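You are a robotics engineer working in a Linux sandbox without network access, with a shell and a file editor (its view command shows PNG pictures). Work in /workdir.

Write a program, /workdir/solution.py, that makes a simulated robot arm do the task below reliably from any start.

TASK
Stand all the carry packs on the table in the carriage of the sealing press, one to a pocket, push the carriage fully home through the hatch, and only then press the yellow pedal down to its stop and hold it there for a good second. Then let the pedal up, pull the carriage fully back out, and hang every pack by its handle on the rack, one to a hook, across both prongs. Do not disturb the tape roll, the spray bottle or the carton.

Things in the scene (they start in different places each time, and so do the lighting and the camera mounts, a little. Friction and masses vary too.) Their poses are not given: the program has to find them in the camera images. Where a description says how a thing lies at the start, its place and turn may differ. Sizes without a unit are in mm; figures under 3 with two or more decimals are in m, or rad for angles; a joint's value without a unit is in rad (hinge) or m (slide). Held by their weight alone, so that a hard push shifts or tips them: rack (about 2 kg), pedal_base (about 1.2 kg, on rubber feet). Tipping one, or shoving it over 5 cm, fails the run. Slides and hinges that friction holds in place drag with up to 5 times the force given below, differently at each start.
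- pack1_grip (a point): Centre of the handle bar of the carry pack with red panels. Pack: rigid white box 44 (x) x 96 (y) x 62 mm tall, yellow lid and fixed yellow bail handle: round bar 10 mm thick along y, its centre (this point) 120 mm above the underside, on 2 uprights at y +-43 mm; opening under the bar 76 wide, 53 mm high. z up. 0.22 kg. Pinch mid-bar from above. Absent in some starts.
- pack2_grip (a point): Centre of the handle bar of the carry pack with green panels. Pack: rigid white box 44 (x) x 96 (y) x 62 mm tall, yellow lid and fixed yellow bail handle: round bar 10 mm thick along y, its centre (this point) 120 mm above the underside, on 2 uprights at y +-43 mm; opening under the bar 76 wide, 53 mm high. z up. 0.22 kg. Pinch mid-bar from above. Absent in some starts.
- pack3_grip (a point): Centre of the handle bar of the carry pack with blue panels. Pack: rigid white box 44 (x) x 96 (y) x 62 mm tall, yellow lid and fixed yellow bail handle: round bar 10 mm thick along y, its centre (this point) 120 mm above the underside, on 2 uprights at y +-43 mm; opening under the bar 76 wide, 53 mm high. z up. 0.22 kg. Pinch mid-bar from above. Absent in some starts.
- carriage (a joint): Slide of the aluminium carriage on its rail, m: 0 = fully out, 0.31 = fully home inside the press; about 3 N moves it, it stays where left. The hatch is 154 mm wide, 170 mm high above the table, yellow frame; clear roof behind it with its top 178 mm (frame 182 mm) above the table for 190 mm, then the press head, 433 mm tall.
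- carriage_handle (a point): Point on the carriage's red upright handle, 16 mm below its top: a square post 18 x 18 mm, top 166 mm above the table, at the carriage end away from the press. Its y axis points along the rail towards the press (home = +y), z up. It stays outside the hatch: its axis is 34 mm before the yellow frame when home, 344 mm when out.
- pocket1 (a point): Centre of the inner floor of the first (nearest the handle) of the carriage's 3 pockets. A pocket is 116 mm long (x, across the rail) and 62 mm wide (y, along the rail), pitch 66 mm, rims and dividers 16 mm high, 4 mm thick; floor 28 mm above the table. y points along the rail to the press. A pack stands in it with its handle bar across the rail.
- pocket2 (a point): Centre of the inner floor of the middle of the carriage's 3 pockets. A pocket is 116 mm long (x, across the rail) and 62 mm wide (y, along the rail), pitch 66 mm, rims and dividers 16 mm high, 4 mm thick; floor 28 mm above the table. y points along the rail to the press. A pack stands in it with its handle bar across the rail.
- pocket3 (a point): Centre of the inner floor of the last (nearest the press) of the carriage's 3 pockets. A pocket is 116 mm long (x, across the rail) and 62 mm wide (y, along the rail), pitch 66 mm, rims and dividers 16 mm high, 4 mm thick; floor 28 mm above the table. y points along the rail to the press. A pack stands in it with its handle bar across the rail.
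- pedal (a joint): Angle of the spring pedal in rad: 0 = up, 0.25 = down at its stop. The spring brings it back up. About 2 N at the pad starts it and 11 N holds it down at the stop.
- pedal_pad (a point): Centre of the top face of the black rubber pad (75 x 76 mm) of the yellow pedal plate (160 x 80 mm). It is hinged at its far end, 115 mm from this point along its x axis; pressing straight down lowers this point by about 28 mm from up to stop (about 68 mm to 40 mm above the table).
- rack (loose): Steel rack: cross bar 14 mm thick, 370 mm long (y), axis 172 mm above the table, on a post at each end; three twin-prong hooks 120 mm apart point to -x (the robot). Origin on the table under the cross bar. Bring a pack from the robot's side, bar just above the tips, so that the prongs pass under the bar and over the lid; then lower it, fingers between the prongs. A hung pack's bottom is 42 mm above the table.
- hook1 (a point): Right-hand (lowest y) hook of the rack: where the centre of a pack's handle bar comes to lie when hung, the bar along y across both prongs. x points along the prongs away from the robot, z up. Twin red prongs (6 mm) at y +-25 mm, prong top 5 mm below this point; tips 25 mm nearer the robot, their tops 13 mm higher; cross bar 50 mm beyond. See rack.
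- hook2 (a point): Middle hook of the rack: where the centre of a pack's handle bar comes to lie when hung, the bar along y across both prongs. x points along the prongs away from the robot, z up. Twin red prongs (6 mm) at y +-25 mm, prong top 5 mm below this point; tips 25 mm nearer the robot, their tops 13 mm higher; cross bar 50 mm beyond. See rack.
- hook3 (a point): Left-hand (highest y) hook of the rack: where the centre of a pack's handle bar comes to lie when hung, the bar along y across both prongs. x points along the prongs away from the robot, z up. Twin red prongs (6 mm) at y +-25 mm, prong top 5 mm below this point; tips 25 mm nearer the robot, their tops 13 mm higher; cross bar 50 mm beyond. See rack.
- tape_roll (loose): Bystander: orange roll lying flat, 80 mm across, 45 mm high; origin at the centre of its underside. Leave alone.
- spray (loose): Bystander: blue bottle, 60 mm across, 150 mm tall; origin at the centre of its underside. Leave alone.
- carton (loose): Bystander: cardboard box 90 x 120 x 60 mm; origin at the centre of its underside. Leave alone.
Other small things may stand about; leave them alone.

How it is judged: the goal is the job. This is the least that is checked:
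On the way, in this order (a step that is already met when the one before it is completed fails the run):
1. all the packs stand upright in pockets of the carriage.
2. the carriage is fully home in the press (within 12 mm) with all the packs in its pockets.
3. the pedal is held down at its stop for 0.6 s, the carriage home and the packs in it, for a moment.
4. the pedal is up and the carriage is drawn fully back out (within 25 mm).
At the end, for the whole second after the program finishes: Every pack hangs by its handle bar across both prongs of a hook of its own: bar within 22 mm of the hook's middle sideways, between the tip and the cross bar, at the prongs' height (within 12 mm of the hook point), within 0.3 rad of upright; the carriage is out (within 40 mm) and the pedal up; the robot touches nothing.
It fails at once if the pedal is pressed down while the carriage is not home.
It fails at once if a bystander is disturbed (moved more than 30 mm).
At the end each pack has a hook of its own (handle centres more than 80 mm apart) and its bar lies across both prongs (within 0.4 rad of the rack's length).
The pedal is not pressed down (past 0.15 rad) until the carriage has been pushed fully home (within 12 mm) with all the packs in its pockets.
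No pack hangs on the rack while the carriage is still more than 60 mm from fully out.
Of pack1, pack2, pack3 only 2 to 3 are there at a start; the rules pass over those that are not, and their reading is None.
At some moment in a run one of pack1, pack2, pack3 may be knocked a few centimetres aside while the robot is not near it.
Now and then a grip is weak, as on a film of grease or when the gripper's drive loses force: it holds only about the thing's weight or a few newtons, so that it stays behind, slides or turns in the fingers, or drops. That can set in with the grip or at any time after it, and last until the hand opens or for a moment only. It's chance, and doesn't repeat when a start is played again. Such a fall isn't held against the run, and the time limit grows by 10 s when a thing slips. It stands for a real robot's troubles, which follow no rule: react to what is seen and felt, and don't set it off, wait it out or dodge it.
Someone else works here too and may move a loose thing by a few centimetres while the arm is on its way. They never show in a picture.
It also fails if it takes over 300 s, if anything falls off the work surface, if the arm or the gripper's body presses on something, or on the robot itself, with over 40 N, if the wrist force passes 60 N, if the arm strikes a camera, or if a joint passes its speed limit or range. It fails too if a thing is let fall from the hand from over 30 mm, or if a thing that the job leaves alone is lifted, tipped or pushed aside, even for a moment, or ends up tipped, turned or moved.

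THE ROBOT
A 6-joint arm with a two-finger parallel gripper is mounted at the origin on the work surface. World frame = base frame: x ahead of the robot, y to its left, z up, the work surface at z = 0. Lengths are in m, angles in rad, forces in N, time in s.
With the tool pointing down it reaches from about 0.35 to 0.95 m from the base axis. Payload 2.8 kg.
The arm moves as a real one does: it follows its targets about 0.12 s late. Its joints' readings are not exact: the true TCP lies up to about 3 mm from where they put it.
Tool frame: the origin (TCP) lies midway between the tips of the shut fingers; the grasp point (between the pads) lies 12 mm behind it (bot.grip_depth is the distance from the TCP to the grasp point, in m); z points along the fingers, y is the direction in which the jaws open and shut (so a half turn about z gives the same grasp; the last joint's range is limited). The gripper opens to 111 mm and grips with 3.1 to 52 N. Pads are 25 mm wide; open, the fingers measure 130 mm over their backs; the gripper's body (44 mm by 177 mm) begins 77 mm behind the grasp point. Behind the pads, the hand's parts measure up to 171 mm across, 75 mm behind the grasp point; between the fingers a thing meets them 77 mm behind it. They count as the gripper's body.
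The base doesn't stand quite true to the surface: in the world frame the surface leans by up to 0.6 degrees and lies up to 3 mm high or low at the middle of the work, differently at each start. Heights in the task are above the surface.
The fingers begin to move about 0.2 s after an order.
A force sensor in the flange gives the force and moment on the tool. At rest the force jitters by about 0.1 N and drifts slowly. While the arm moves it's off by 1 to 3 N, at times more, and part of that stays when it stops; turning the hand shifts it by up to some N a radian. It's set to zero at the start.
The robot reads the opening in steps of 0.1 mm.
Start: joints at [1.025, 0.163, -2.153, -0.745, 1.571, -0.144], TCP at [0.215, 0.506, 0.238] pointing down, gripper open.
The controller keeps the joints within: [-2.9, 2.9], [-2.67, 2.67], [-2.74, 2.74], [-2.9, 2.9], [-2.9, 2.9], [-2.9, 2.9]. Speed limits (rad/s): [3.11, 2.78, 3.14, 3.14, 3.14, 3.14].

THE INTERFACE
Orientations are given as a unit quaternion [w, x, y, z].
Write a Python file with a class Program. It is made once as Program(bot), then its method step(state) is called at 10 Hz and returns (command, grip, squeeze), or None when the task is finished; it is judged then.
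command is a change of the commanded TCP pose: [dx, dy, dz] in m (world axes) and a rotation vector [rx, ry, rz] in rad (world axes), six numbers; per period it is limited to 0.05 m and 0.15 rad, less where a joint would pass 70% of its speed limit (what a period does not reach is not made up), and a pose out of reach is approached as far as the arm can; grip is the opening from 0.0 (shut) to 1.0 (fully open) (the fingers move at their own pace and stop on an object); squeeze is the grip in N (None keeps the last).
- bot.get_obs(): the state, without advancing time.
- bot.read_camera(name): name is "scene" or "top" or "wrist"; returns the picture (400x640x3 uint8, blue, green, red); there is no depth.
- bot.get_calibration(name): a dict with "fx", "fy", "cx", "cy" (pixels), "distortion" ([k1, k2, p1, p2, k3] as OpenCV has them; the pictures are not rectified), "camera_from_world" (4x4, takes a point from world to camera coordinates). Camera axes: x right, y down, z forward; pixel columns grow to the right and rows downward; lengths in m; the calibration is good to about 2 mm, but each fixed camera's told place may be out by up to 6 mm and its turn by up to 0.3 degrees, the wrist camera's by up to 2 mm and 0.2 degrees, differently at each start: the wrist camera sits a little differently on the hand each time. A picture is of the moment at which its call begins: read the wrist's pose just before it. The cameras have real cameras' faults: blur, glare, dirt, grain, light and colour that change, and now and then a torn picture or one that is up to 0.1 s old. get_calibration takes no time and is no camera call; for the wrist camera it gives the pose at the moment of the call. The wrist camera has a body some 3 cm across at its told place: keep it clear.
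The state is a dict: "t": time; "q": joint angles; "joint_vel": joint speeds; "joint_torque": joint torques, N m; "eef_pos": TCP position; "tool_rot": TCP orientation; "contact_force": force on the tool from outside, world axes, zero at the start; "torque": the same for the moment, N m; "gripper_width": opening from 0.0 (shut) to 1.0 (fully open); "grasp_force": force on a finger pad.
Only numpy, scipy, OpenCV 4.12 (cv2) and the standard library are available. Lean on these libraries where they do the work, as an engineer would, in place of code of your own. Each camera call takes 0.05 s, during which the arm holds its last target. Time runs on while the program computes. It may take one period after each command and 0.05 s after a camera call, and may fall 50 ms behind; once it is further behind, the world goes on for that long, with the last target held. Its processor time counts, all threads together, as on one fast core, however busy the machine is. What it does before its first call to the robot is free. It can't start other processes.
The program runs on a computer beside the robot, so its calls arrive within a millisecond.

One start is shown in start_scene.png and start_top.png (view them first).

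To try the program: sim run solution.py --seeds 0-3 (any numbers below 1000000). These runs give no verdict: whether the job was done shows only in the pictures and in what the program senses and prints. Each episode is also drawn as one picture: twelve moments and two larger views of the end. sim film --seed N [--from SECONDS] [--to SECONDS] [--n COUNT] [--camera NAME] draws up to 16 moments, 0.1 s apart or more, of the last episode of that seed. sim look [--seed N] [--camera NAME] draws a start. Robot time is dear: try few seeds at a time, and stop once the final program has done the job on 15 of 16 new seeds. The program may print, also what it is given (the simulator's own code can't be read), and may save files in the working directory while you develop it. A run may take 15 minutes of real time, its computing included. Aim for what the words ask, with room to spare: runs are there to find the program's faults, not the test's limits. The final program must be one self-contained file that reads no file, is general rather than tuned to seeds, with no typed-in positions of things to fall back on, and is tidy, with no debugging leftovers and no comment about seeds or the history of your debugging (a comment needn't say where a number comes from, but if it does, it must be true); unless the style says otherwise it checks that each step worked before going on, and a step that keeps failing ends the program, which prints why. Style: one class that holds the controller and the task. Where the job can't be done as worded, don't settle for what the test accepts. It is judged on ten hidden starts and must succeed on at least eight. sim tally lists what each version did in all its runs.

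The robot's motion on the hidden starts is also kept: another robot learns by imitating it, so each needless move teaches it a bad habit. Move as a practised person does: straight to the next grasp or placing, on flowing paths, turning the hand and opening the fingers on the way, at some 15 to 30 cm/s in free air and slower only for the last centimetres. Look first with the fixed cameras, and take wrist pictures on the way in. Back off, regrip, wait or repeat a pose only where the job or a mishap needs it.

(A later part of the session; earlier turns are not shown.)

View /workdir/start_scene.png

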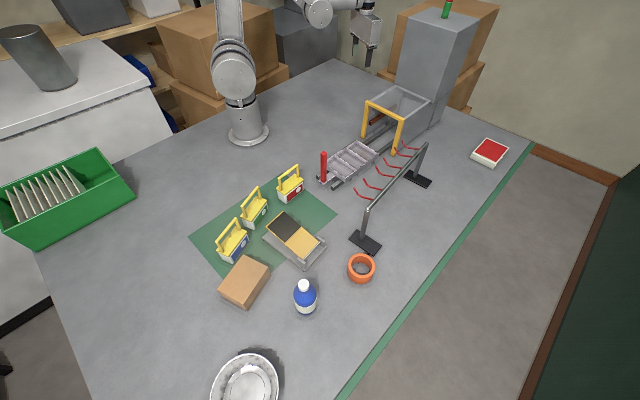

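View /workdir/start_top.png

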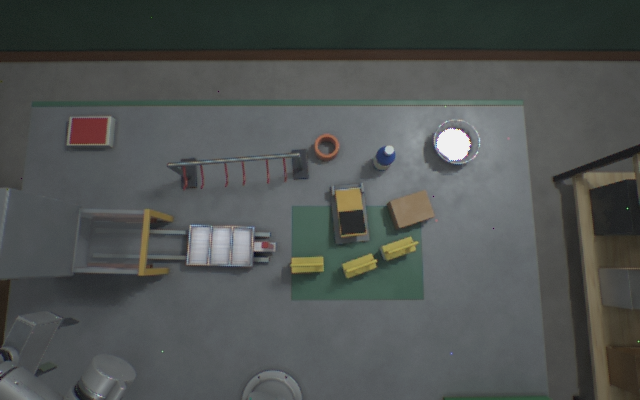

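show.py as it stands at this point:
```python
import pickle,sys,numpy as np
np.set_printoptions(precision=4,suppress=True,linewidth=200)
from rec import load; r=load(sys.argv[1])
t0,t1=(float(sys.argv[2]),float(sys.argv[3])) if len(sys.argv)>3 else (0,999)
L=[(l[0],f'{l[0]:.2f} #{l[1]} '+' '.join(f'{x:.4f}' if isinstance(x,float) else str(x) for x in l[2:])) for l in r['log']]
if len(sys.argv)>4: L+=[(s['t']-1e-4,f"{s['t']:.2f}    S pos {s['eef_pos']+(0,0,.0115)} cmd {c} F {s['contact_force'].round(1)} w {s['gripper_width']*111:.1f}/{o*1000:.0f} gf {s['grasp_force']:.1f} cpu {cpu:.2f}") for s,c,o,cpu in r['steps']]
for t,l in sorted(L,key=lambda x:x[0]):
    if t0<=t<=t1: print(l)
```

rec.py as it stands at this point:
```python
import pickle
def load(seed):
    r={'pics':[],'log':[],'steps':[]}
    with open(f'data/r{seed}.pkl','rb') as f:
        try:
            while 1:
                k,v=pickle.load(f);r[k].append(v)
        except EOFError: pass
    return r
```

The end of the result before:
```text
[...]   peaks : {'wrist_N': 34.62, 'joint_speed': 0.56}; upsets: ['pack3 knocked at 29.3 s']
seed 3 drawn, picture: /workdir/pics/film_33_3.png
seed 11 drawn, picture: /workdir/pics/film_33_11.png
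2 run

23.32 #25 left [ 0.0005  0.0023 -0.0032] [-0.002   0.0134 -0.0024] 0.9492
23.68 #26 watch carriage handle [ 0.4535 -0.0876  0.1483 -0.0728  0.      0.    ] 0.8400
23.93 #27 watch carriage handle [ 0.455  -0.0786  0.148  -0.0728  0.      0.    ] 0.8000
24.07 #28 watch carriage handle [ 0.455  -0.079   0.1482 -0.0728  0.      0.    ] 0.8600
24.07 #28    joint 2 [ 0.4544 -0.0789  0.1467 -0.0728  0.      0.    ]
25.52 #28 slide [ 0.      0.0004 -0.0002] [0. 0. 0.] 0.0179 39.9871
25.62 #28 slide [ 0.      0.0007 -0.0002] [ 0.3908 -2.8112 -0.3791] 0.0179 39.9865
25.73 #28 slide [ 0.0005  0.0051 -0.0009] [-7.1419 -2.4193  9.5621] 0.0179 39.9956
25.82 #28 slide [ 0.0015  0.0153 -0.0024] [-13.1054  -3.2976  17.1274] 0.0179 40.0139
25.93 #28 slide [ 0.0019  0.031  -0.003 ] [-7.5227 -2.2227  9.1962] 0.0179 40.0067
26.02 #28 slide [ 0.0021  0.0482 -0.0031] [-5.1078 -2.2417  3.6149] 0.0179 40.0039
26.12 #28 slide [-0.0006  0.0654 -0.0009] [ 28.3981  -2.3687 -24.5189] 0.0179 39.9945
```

```bash
cd /workdir; mv data/r3.pkl data/r11.pkl; mv data/rd6ecb8ca.pkl data/r3.pkl; ls -la data/r*; sed -i 's/except EOFError/except Exception/' rec.py; python3 show.py 11 23 99 | grep -v -e joint ; echo; python3 show.py 3 0 99 | grep -v -e joint -e hatch| tail -60
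```

View /workdir/pics/film_33_11.png

View /workdir/pics/film_33_3.png

```text
-rw-r--r-- 1 agent agent 44385734 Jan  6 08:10 data/r11.pkl
-rw-r--r-- 1 agent agent 67108864 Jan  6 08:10 data/r3.pkl
23.10 #25 seated [-0.      0.0006 -0.0008 -0.     -0.0002  0.0013] [-2.4846  1.9104  1.0343]
23.60 #26 left [-0.0023  0.0008  0.0013] [ 0.007  -0.014  -0.0083] 0.9800
23.95 #27 watch carriage handle [ 0.4533 -0.0797  0.1435 -0.0754  0.      0.    ] 0.9200
24.20 #28 watch carriage handle [ 0.4532 -0.0791  0.1436 -0.0754  0.      0.    ] 0.9286
25.55 #28 slide [-0.      0.0004 -0.0004] [0. 0. 0.] 0.0307 0.0000
25.65 #28 slide [ 0.      0.0004 -0.0004] [0.0115 0.1175 0.3351] 0.0213 0.0000
25.75 #28 slide [-0.0003  0.0025 -0.0005] [ 4.5944 -8.5181 -3.2787] 0.0197 3.6016
25.85 #28 slide [-0.0002  0.0128 -0.0007] [-2.8872 -6.7926  5.1363] 0.0196 3.4175
25.95 #28 slide [-0.0002  0.0294 -0.0008] [-3.9612 -4.8933  4.7379] 0.0196 3.2222
26.05 #28 slide [-0.0003  0.0476 -0.0008] [-5.0206 -6.1052  2.8403] 0.0196 3.1459
26.15 #28 slide [-0.0006  0.0659 -0.0008] [ 6.1095 -5.4312 -1.3284] 0.0196 3.0702
26.25 #28 slide [-0.0018  0.084  -0.0008] [ 5.8141 -6.4567 -0.8697] 0.0196 3.0712
26.35 #28 slide [-0.0026  0.102  -0.0001] [ 0.7594 -5.3337 -6.5817] 0.0196 3.1117
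26.45 #28 slide [-0.0023  0.1199  0.0012] [-1.7787 -6.0873 -4.5622] 0.0196 3.1072
26.55 #28 slide [-0.0023  0.1378  0.0012] [-4.6784 -5.9696 -2.9191] 0.0196 3.1274
26.65 #28 slide [-0.0022  0.1557  0.0012] [-5.7621 -6.3451 -0.0497] 0.0196 3.1372
26.75 #28 slide [-0.0021  0.1736  0.0011] [-5.0183 -5.1488 -0.0084] 0.0196 3.1299
26.85 #28 slide [-0.0019  0.1915  0.0011] [-6.3201 -5.6968 -0.1175] 0.0196 3.1276
26.95 #28 slide [-0.0018  0.2094  0.001 ] [-5.8543 -5.9892 -0.7252] 0.0196 3.1279
27.05 #28 slide [-0.0017  0.2273  0.001 ] [-6.6083 -6.2128 -0.5017] 0.0196 3.1286
27.15 #28 slide [-0.0015  0.2452  0.001 ] [-5.4294 -6.0185 -0.9073] 0.0196 3.1281
27.25 #28 slide [-0.0014  0.2628  0.0009] [-4.8272 -5.3902 -0.6436] 0.0196 2.8389
27.35 #28 slide [-0.0012  0.2773  0.0009] [-4.885  -3.9397 -0.4525] 0.0196 2.5511
27.45 #28 slide [-0.0012  0.2869  0.0009] [-3.5653 -3.2768 -0.1394] 0.0196 2.3644
27.55 #28 slide [-0.0012  0.2915  0.0009] [-4.342  -4.6911 -0.8984] 0.0196 2.4872
27.65 #28 slide [-0.0012  0.2937  0.0009] [-3.6777 -6.1599 -1.7545] 0.0196 2.6205
27.75 #28 slide [-0.0012  0.2955  0.0009] [-4.5376 -5.108  -1.6217] 0.0196 2.6505
27.85 #28 slide [-0.0012  0.2975  0.0009] [-4.4965 -5.331  -0.9641] 0.0196 2.6479
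27.95 #28 slide [-0.0012  0.2994  0.0009] [-5.5821 -5.0636 -0.5726] 0.0196 2.6472
28.05 #28 slide [-0.0012  0.3014  0.0009] [-5.7795 -4.7508 -0.1463] 0.0196 2.6468
28.15 #28 slide [-0.0012  0.3034  0.0008] [-5.9828 -4.8741  0.147 ] 0.0196 2.6679
28.25 #28 slide [-0.0012  0.3054  0.0008] [-5.2266 -4.5914 -0.1788] 0.0196 2.5598
28.35 #28 slide [-0.001   0.3064  0.0007] [-12.4167 -17.1519  11.3507] 0.0196 9.0030
28.35 #28 slid 0.3056 0.3042
30.75 #29 watch pedal [ 0.5806 -0.1994  0.073  -0.0052  0.      0.    ] 0.1392
31.00 #30 watch pedal [ 0.585  -0.2196  0.0616  0.232   0.      0.    ] 0.6622
31.15 #31 watch pedal [ 0.5854 -0.2204  0.0579  0.2312  0.      0.    ] 0.7662
31.40 #31 pedal [ 0.0006 -0.0029  0.0619 -0.0003 -0.0081 -0.0042] [-1.542   1.7885  0.7599]
31.50 #31 pedal [ 0.0021 -0.0037  0.0485 -0.0003 -0.0085 -0.0044] [-1.3033  1.8756  0.5092]
31.60 #31 pedal [ 0.0019 -0.0036  0.0347 -0.0003 -0.0058 -0.003 ] [-1.6624  1.7159  0.6588]
31.70 #31 pedal [ 0.0012 -0.003   0.0229 -0.0019 -0.0042 -0.0014] [-1.3639  2.014   0.9065]
31.80 #31 pedal [ 0.0004 -0.0026  0.013  -0.0027 -0.0031 -0.0007] [-0.9531  0.8114  0.6673]
31.90 #31 pedal [-0.     -0.0024  0.0053 -0.003  -0.0031 -0.0009] [-4.8418 -0.4523  5.6266]
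32.00 #31 pedal [-0.0005 -0.0022 -0.0003 -0.003  -0.003  -0.001 ] [-4.623  -1.3262  6.0865]
32.10 #31 pedal [-0.0007 -0.0021 -0.0042 -0.003  -0.0037 -0.0014] [-5.8425 -1.7455  7.9268]
32.20 #31 pedal [-0.0009 -0.002  -0.0077 -0.003  -0.0045 -0.002 ] [-7.7313 -1.9231  8.4282]
32.30 #31 pedal [-0.0012 -0.002  -0.0113 -0.003  -0.005  -0.0024] [-8.1816 -3.0801  9.5105]
32.40 #31 pedal [-0.0014 -0.0019 -0.0149 -0.003  -0.0053 -0.0026] [-7.298  -4.1952 10.2741]
32.50 #31 pedal [-0.0015 -0.0018 -0.0177 -0.0031 -0.0055 -0.0027] [-7.3461 -3.8722 10.4283]
32.60 #31 pedal [-0.0016 -0.0018 -0.0197 -0.003  -0.0057 -0.0028] [-8.2435 -3.7558 11.7985]
32.70 #31 pedal [-0.0014 -0.0018 -0.0208 -0.003  -0.0071 -0.0034] [-13.7919   1.2204  24.4854]
32.80 #31 pedal [-0.0011 -0.0019 -0.0211 -0.003  -0.0085 -0.004 ] [-16.181    4.0764  32.6712]
32.90 #31 pedal [-0.0011 -0.0019 -0.0211 -0.003  -0.0085 -0.004 ] [-16.2034   4.0061  32.5104]
33.00 #31 pedal [-0.0011 -0.0019 -0.0211 -0.003  -0.0085 -0.004 ] [-16.1666   4.0291  32.3617]
33.10 #31 pedal [-0.0011 -0.0019 -0.0211 -0.0029 -0.0085 -0.004 ] [-16.2265   4.2205  32.4359]
33.20 #31 pedal [-0.0011 -0.0019 -0.0211 -0.003  -0.0085 -0.004 ] [-16.1082   4.1643  32.5586]
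33.30 #31 pedal [-0.0011 -0.0019 -0.0211 -0.003  -0.0085 -0.004 ] [-16.2071   4.06    32.3705]
33.40 #31 pedal [-0.0011 -0.0019 -0.0211 -0.003  -0.0085 -0.004 ] [-16.2068   4.0714  32.3643]
33.50 #31 pedal [-0.0011 -0.0019 -0.0211 -0.003  -0.0085 -0.004 ] [-16.2343   4.0312  32.5039]
33.60 #31 pedal [-0.0011 -0.0019 -0.0211 -0.0029 -0.0085 -0.004 ] [-16.168    3.9485  32.3497]
33.70 #31 pedal [-0.0011 -0.0019 -0.0211 -0.003  -0.0085 -0.004 ] [-16.0826   3.9366  32.5541]
33.80 #31 pedal [-0.0011 -0.0019 -0.0211 -0.003  -0.0085 -0.004 ] [-16.0423   3.9776  32.4673]
33.90 #31 pedal [-0.0011 -0.0019 -0.0211 -0.003  -0.0085 -0.004 ] [-16.1136   3.9187  32.4499]
34.00 #31 pedal [-0.0011 -0.0019 -0.0211 -0.003  -0.0085 -0.004 ] [-16.0329   4.1275  32.3514]
34.10 #31 pedal [-0.0011 -0.0019 -0.0211 -0.003  -0.0085 -0.004 ] [-16.1729   3.9443  32.6207]
36.30 #32 watch carriage handle [ 0.476   0.2245  0.1441 -0.0754  0.      0.    ] 0.9200
36.55 #33 watch carriage handle [ 0.476   0.2245  0.1441 -0.0754  0.      0.    ] 0.8409
37.60 #33 slide [-0.0005  0.0001  0.    ] [0. 0. 0.] 0.0310 0.0000
37.70 #33 slide [-0.0007  0.0001 -0.0009] [0.4487 0.1085 0.2038] 0.0235 0.0000
37.80 #33 slide [-0.0012 -0.0024 -0.0013] [0.1214 8.2635 8.0086] 0.0200 3.8462
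37.90 #33 slide [-0.0013 -0.0128 -0.0018] [1.035  7.2562 6.3762] 0.0196 3.5083
38.00 #33 slide [-0.0013 -0.0294 -0.0018] [2.5831 6.9936 2.2606] 0.0196 3.1958
38.10 #33 slide [-0.0013 -0.0477 -0.0018] [2.4219 6.3511 0.4393] 0.0196 3.0847
38.20 #33 slide [-0.0012 -0.0658 -0.0017] [1.7988 4.7628 1.4005] 0.0196 3.0937
38.30 #33 slide [-0.0011 -0.0838 -0.0017] [1.4801 6.1496 2.5763] 0.0196 3.1024
38.40 #33 slide [-0.001  -0.1018 -0.0017] [0.0186 5.574  3.8613] 0.0196 3.1053
38.50 #33 slide [-0.001  -0.1198 -0.0017] [-1.7145  6.2756  4.5604] 0.0196 3.0939
38.60 #33 slide [-0.0009 -0.1378 -0.0016] [-0.6055  6.2648  5.2798] 0.0196 3.1124
38.70 #33 slide [-0.0008 -0.1558 -0.0017] [-1.0696  5.5259  5.6839] 0.0196 3.1079
38.80 #33 slide [-0.0007 -0.1738 -0.0017] [-2.1706  6.1797  5.139 ] 0.0196 3.1083
38.90 #33 slide [-0.0006 -0.1918 -0.0017] [-1.3831  7.0351  5.1321] 0.0196 3.1085
39.00 #33 slide [-0.0005 -0.2098 -0.0017] [-1.2916  4.9796  5.3479] 0.0196 3.1083
39.10 #33 slide [-0.0005 -0.2277 -0.0018] [-1.1555  5.1674  6.3365] 0.0196 3.1087
39.20 #33 slide [-0.0004 -0.2457 -0.0018] [-0.9198  6.2283  5.1238] 0.0196 3.1078
39.30 #33 slide [-0.0003 -0.2635 -0.0018] [-0.3497  6.3071  5.6869] 0.0196 2.9530
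39.40 #33 slide [-0.0007 -0.2794 -0.0018] [ 3.9607  4.2267 -0.2258] 0.0196 2.5422
39.50 #33 slide [-0.0013 -0.2908 -0.0018] [4.8869 4.109  0.3671] 0.0196 2.4091
39.60 #33 slide [-0.0018 -0.2971 -0.0018] [3.8128 3.8736 0.4188] 0.0196 2.3964
39.70 #33 slide [-0.002  -0.2998 -0.0018] [ 3.6897  5.1495 -0.1097] 0.0196 2.5647
39.80 #33 slide [-0.0022 -0.3015 -0.0018] [ 4.0276  5.1452 -0.4457] 0.0196 2.6224
39.90 #33 slide [-0.0024 -0.3034 -0.0018] [4.0588 4.8138 0.093 ] 0.0196 2.6222
40.00 #33 slide [-0.0026 -0.3053 -0.0018] [4.5174 5.4812 0.2506] 0.0196 2.6191
40.10 #33 slide [-0.0027 -0.3072 -0.0018] [ 4.4064  5.0481 -0.0165] 0.0196 2.6167
40.20 #33 slide [-0.003  -0.3091 -0.0018] [ 4.3549  5.3938 -0.33  ] 0.0196 2.6178
40.30 #33 slide [-0.003  -0.3101 -0.0019] [ 1.4049 15.0853  0.7841] 0.0196 7.3786
40.30 #33 slid -0.3093 -0.3101
41.70 #34 watch pack [ 0.4696  0.1372  0.1415 -0.0534  0.      0.    ] 0.9570
41.95 #35 watch pack [ 0.4694  0.1358  0.1419 -0.0606  0.      0.    ] 0.9556
43.10 #35 picked 0.0094 [ 0.0005  0.0005 -0.0044  0.0002 -0.0013 -0.0001]
43.30 #35 aside -0.0700 0.0130 -0.0338
44.20 #36 grip [-0.0013 -0.0008  0.0018] [-0.0069  0.0014 -0.0122] 1.0000
44.20 #36 watch rack [0.6485 0.1508 0.1591 0.091  0.     0.    ] 0.9108
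44.45 #37 grip [-0.0012 -0.0012  0.0022] [-0.0017  0.0049 -0.0127] 1.0000
44.45 #37 watch rack [0.6489 0.1516 0.1591 0.0915 0.     0.    ] 0.9829
44.70 #38 grip [-0.0011 -0.0011  0.0017] [-0.0032  0.0024 -0.0065] 0.9688
44.70 #38 watch rack [0.6494 0.1523 0.1589 0.0924 0.     0.    ] 0.9905
44.95 #39 grip [-0.001  -0.0013  0.002 ] [-0.0043  0.0055 -0.0084] 1.0000
44.95 #39 watch rack [0.6496 0.1526 0.1586 0.0907 0.     0.    ] 0.9969
46.90 #39 hung [-0.0001  0.0034  0.0113  0.0015  0.005   0.0022] [2.2555 6.8261 4.7676]
47.40 #40 left [-0.0094  0.0013 -0.0002] [0.1407 0.0123 0.0486] 0.5349
47.45 #41 left [-0.0039  0.0068 -0.0012] [ 0.068  -0.0334 -0.0404] 0.7931
48.60 #42 watch pack [ 0.4658  0.0093  0.1402 -0.1505  0.      0.    ] 0.9114
48.85 #43 watch pack [ 0.4667  0.0095  0.14   -0.1349  0.      0.    ] 1.0000
49.10 #44 watch pack [ 0.4674  0.0095  0.1414 -0.136   0.      0.    ] 0.9783
50.15 #44 picked 0.0092 [ 0.0003  0.0004 -0.0052  0.0001 -0.001  -0.0005]
50.35 #44 aside 0.0000 0.0130 0.0130
51.85 #45 grip [ 0.0009 -0.0004  0.0034] [ 0.0048 -0.0104  0.0043] 1.0000
51.85 #45 watch rack [0.6566 0.1441 0.1623 0.0911 0.     0.    ] 0.9955
52.10 #46 grip [ 0.0011 -0.0005  0.0049] [ 0.0012 -0.0112 -0.    ] 0.9697
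52.10 #46 watch rack [0.6579 0.1436 0.1615 0.0882 0.     0.    ] 0.9893
52.35 #47 grip [ 0.0012 -0.0005  0.0066] [ 0.0012 -0.0029  0.0039] 1.0000
52.35 #47 watch rack [0.6587 0.1434 0.1607 0.086  0.     0.    ] 0.9838
52.60 #48 grip [ 0.0011 -0.0004  0.0056] [-0.0034 -0.0004  0.0002] 0.9394
52.60 #48 watch rack [0.6596 0.1433 0.1596 0.0836 0.     0.    ] 0.9938
54.05 #48 hung [ 0.0002  0.0001  0.0039  0.0001 -0.0013 -0.0033] [ 1.2548  0.073  -1.2599]
54.55 #49 left [ 0.0011 -0.0014 -0.0036] [ 0.0156  0.0203 -0.0084] 0.9348
55.70 #50 watch pack [ 0.4646  0.061   0.1366 -0.0584  0.      0.    ] 0.9767
55.95 #51 watch pack [ 0.4639  0.0622  0.136  -0.0703  0.      0.    ] 0.9714
56.20 #52 watch pack [ 0.4641  0.0632  0.1383 -0.0744  0.      0.    ] 0.9634
57.35 #52 picked 0.0092 [ 0.001   0.0005 -0.0029 -0.0001 -0.0039  0.0008]
57.55 #52 aside 0.0000 0.0130 0.0130
58.75 #53 grip [-0.0007 -0.0008  0.0035] [ 0.0035  0.0015 -0.0021] 1.0000
58.75 #53 watch rack [0.6575 0.1444 0.1615 0.0827 0.     0.    ] 0.8556
59.00 #54 grip [-0.0013 -0.0005  0.004 ] [ 0.0049  0.0025 -0.0013] 1.0000
59.00 #54 watch rack [0.6582 0.1441 0.1616 0.0855 0.     0.    ] 0.9764
59.25 #55 grip [-0.0008 -0.0016  0.0082] [ 0.0005  0.0059 -0.0098] 1.0000
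59.25 #55 watch rack [0.6605 0.1473 0.1614 0.1138 0.     0.    ] 0.9955
60.80 #55 hung [ 0.0001 -0.      0.0038  0.0002 -0.0012 -0.003 ] [ 1.2222 -0.4181 -2.3666]
61.30 #56 left [ 0.0044 -0.0016 -0.0085] [ 0.0165  0.0205 -0.0072] 0.9423

20.56 #43 mishap [ 0.4749  0.2299  0.1637 -0.0366  0.0082 -0.0038] 0.0357
21.21 #45 fallen [ 0.462   0.2264  0.1462 -0.1796 -0.239   0.1337] [ 0.4645  0.2319  0.1499 -0.0333 -0.213   0.0019] 0.9735
21.43 #46 watch pack [ 0.4647  0.232   0.1506 -0.0328 -0.2187  0.0013] 0.9712
21.58 #47 watch pack [ 0.4656  0.2324  0.1509 -0.0325 -0.225   0.0015] 0.9615
21.83 #48 watch pack [ 0.4647  0.232   0.1509 -0.0337 -0.224   0.0016] 1.0000
22.98 #48 picked 0.0094 [ 0.0009  0.0002 -0.0058 -0.0008 -0.0005 -0.0014]
23.18 #49 grip [0.0042 0.0002 0.0027] [ 0.0004 -0.0021 -0.0003] 1.0000
23.18 #49 watch carriage handle [ 0.4727  0.0109  0.149  -0.0368  0.      0.    ] 1.0000
23.33 #50 grip [0.0039 0.0003 0.0032] [ 0.0049 -0.0073 -0.0014] 0.9714
23.33 #50 watch carriage handle [ 0.4728  0.0111  0.149  -0.0374  0.      0.    ] 1.0000
23.58 #51 grip [0.0034 0.0007 0.003 ] [-0.0013 -0.0047  0.0041] 1.0000
23.58 #51 watch carriage handle [ 0.4731  0.0116  0.1498 -0.0371  0.      0.    ] 1.0000
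23.83 #52 grip [0.0037 0.0005 0.0037] [-0.0024 -0.0124  0.0078] 0.9714
23.83 #52 watch carriage handle [ 0.473   0.0118  0.1498 -0.0369  0.      0.    ] 1.0000
24.88 #52 seated [ 0.0018  0.0011  0.0072  0.0001 -0.007   0.0019] [-5.7856 -2.5504 16.1004]
25.38 #53 left [-0.012   0.0007 -0.0002] [ 0.0007 -0.1709  0.0116] 0.9844
25.43 #54 left [-0.0121  0.0007 -0.0008] [ 0.0025 -0.1712  0.0109] 0.9710
25.43 #54 mishap [ 0.4773  0.2321  0.1628 -0.0364  0.0069 -0.0026] 0.0357
26.08 #56 fallen [0.5212 0.2331 0.1108 1.5496 1.281  1.4675] [0.5248 0.2349 0.1037 1.7228 1.1677 1.7826] 0.4381
27.02 #58 fallen [ 0.4712  0.2326  0.1477 -0.0387 -0.1448  0.0245] [ 0.4661  0.2338  0.1495 -0.0319 -0.2205  0.0027] 1.0000
27.27 #59 watch pack [ 0.4657  0.2338  0.1491 -0.0317 -0.2257  0.0028] 1.0000
27.42 #60 watch pack [ 0.4655  0.2338  0.1493 -0.031  -0.2277  0.002 ] 1.0000
27.67 #61 watch pack [ 0.4661  0.234   0.15   -0.0305 -0.2226  0.0008] 0.9900
27.92 #62 watch pack [ 0.4666  0.2335  0.151  -0.0367 -0.2238  0.006 ] 1.0000
28.97 #62 picked 0.0094 [ 0.0021  0.0004 -0.0021 -0.0011  0.0043 -0.0026]
29.17 #63 grip [0.0028 0.     0.0016] [ 0.006  -0.0014  0.0011] 0.9412
29.17 #63 watch carriage handle [ 0.4729  0.0121  0.1504 -0.0365  0.      0.    ] 1.0000
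29.32 #64 grip [0.003  0.0001 0.0008] [ 0.0025 -0.0016 -0.0041] 0.9118
29.32 #64 watch carriage handle [ 0.473   0.0121  0.1503 -0.0369  0.      0.    ] 1.0000
29.57 #65 grip [0.0027 0.0004 0.0008] [ 0.0039 -0.0064 -0.0058] 0.9697
29.57 #65 watch carriage handle [ 0.4733  0.0119  0.1503 -0.0369  0.      0.    ] 1.0000
29.82 #66 grip [0.0029 0.0003 0.0011] [-0.0006 -0.0151 -0.0022] 1.0000
29.82 #66 watch carriage handle [ 0.473   0.0118  0.1498 -0.0368  0.      0.    ] 1.0000
30.87 #66 seated [ 0.0016  0.0008  0.0085 -0.0001  0.0041  0.0005] [-1.7205 -1.94    6.8447]
31.37 #67 left [-0.0133  0.0006 -0.0008] [ 0.005  -0.1658  0.0093] 0.9848
31.42 #68 left [-0.0134  0.0006 -0.0008] [ 0.0045 -0.1663  0.0084] 0.9857
31.42 #68 mishap [ 0.4791  0.2322  0.1692 -0.0367  0.0138 -0.0025] 0.0357
32.07 #70 fallen [ 0.4694  0.232   0.1471 -0.0503 -0.1776 -0.0217] [ 0.4652  0.2335  0.1503 -0.0264 -0.2148 -0.0002] 0.9742
32.44 #71 watch pack [ 0.4652  0.2335  0.151  -0.0256 -0.2173 -0.0007] 0.9626
32.59 #72 watch pack [ 0.4653  0.2334  0.1509 -0.0302 -0.2146  0.0024] 1.0000
32.84 #73 watch pack [ 0.4651  0.2334  0.151  -0.0306 -0.221   0.0025] 0.9900
33.09 #74 watch pack [ 0.4658  0.2332  0.1507 -0.032  -0.2178  0.0052] 0.9398
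34.14 #74 picked 0.0094 [ 0.0012  0.0004 -0.0037 -0.0001  0.0069 -0.0043]
34.34 #75 grip [0.0063 0.0005 0.0038] [0.005  0.0024 0.0068] 0.9722
34.34 #75 watch carriage handle [ 0.473   0.0121  0.1503 -0.0365  0.      0.    ] 1.0000
34.49 #76 grip [0.006  0.0006 0.003 ] [-0.0011 -0.0006  0.002 ] 0.9722
34.49 #76 watch carriage handle [ 0.4729  0.0116  0.1503 -0.0368  0.      0.    ] 1.0000
34.74 #77 grip [0.0057 0.0009 0.002 ] [-0.     -0.0127  0.0036] 0.9722
34.74 #77 watch carriage handle [ 0.4676  0.0027  0.1508 -0.0368  0.      0.    ] 1.0000
34.89 #78 grip [0.0058 0.0008 0.0027] [ 0.0018 -0.0029  0.0025] 1.0000
34.89 #78 watch carriage handle [ 0.4732  0.0123  0.1508 -0.0368  0.      0.    ] 1.0000
35.14 #79 grip [0.0057 0.0008 0.0029] [-0.0033 -0.02    0.0093] 0.9722
35.14 #79 watch carriage handle [ 0.4732  0.0125  0.1508 -0.0365  0.      0.    ] 1.0000
36.09 #79 seated [ 0.0015  0.0007  0.0083 -0.0001  0.0044  0.0004] [-1.5547 -1.0639  4.729 ]
36.59 #80 left [-0.0134 -0.0002  0.0045] [ 0.0044 -0.1597  0.0091] 1.0000
36.64 #81 left [-0.0134 -0.0003 -0.0018] [ 0.0054 -0.1584  0.0079] 0.9863
36.64 #81 mishap [ 0.4763  0.2321  0.168  -0.0364  0.0135 -0.0028] 0.0357
37.29 #83 fallen [ 0.4688  0.2339  0.1478 -0.0691 -0.1883 -0.0135] [ 0.4645  0.233   0.1498 -0.0309 -0.2151  0.0026] 0.9932
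37.58 #84 watch pack [ 0.4643  0.2331  0.1503 -0.0295 -0.2201  0.0019] 0.9899
37.73 #85 watch pack [ 0.4653  0.2334  0.1507 -0.0292 -0.223   0.0023] 0.9901
```

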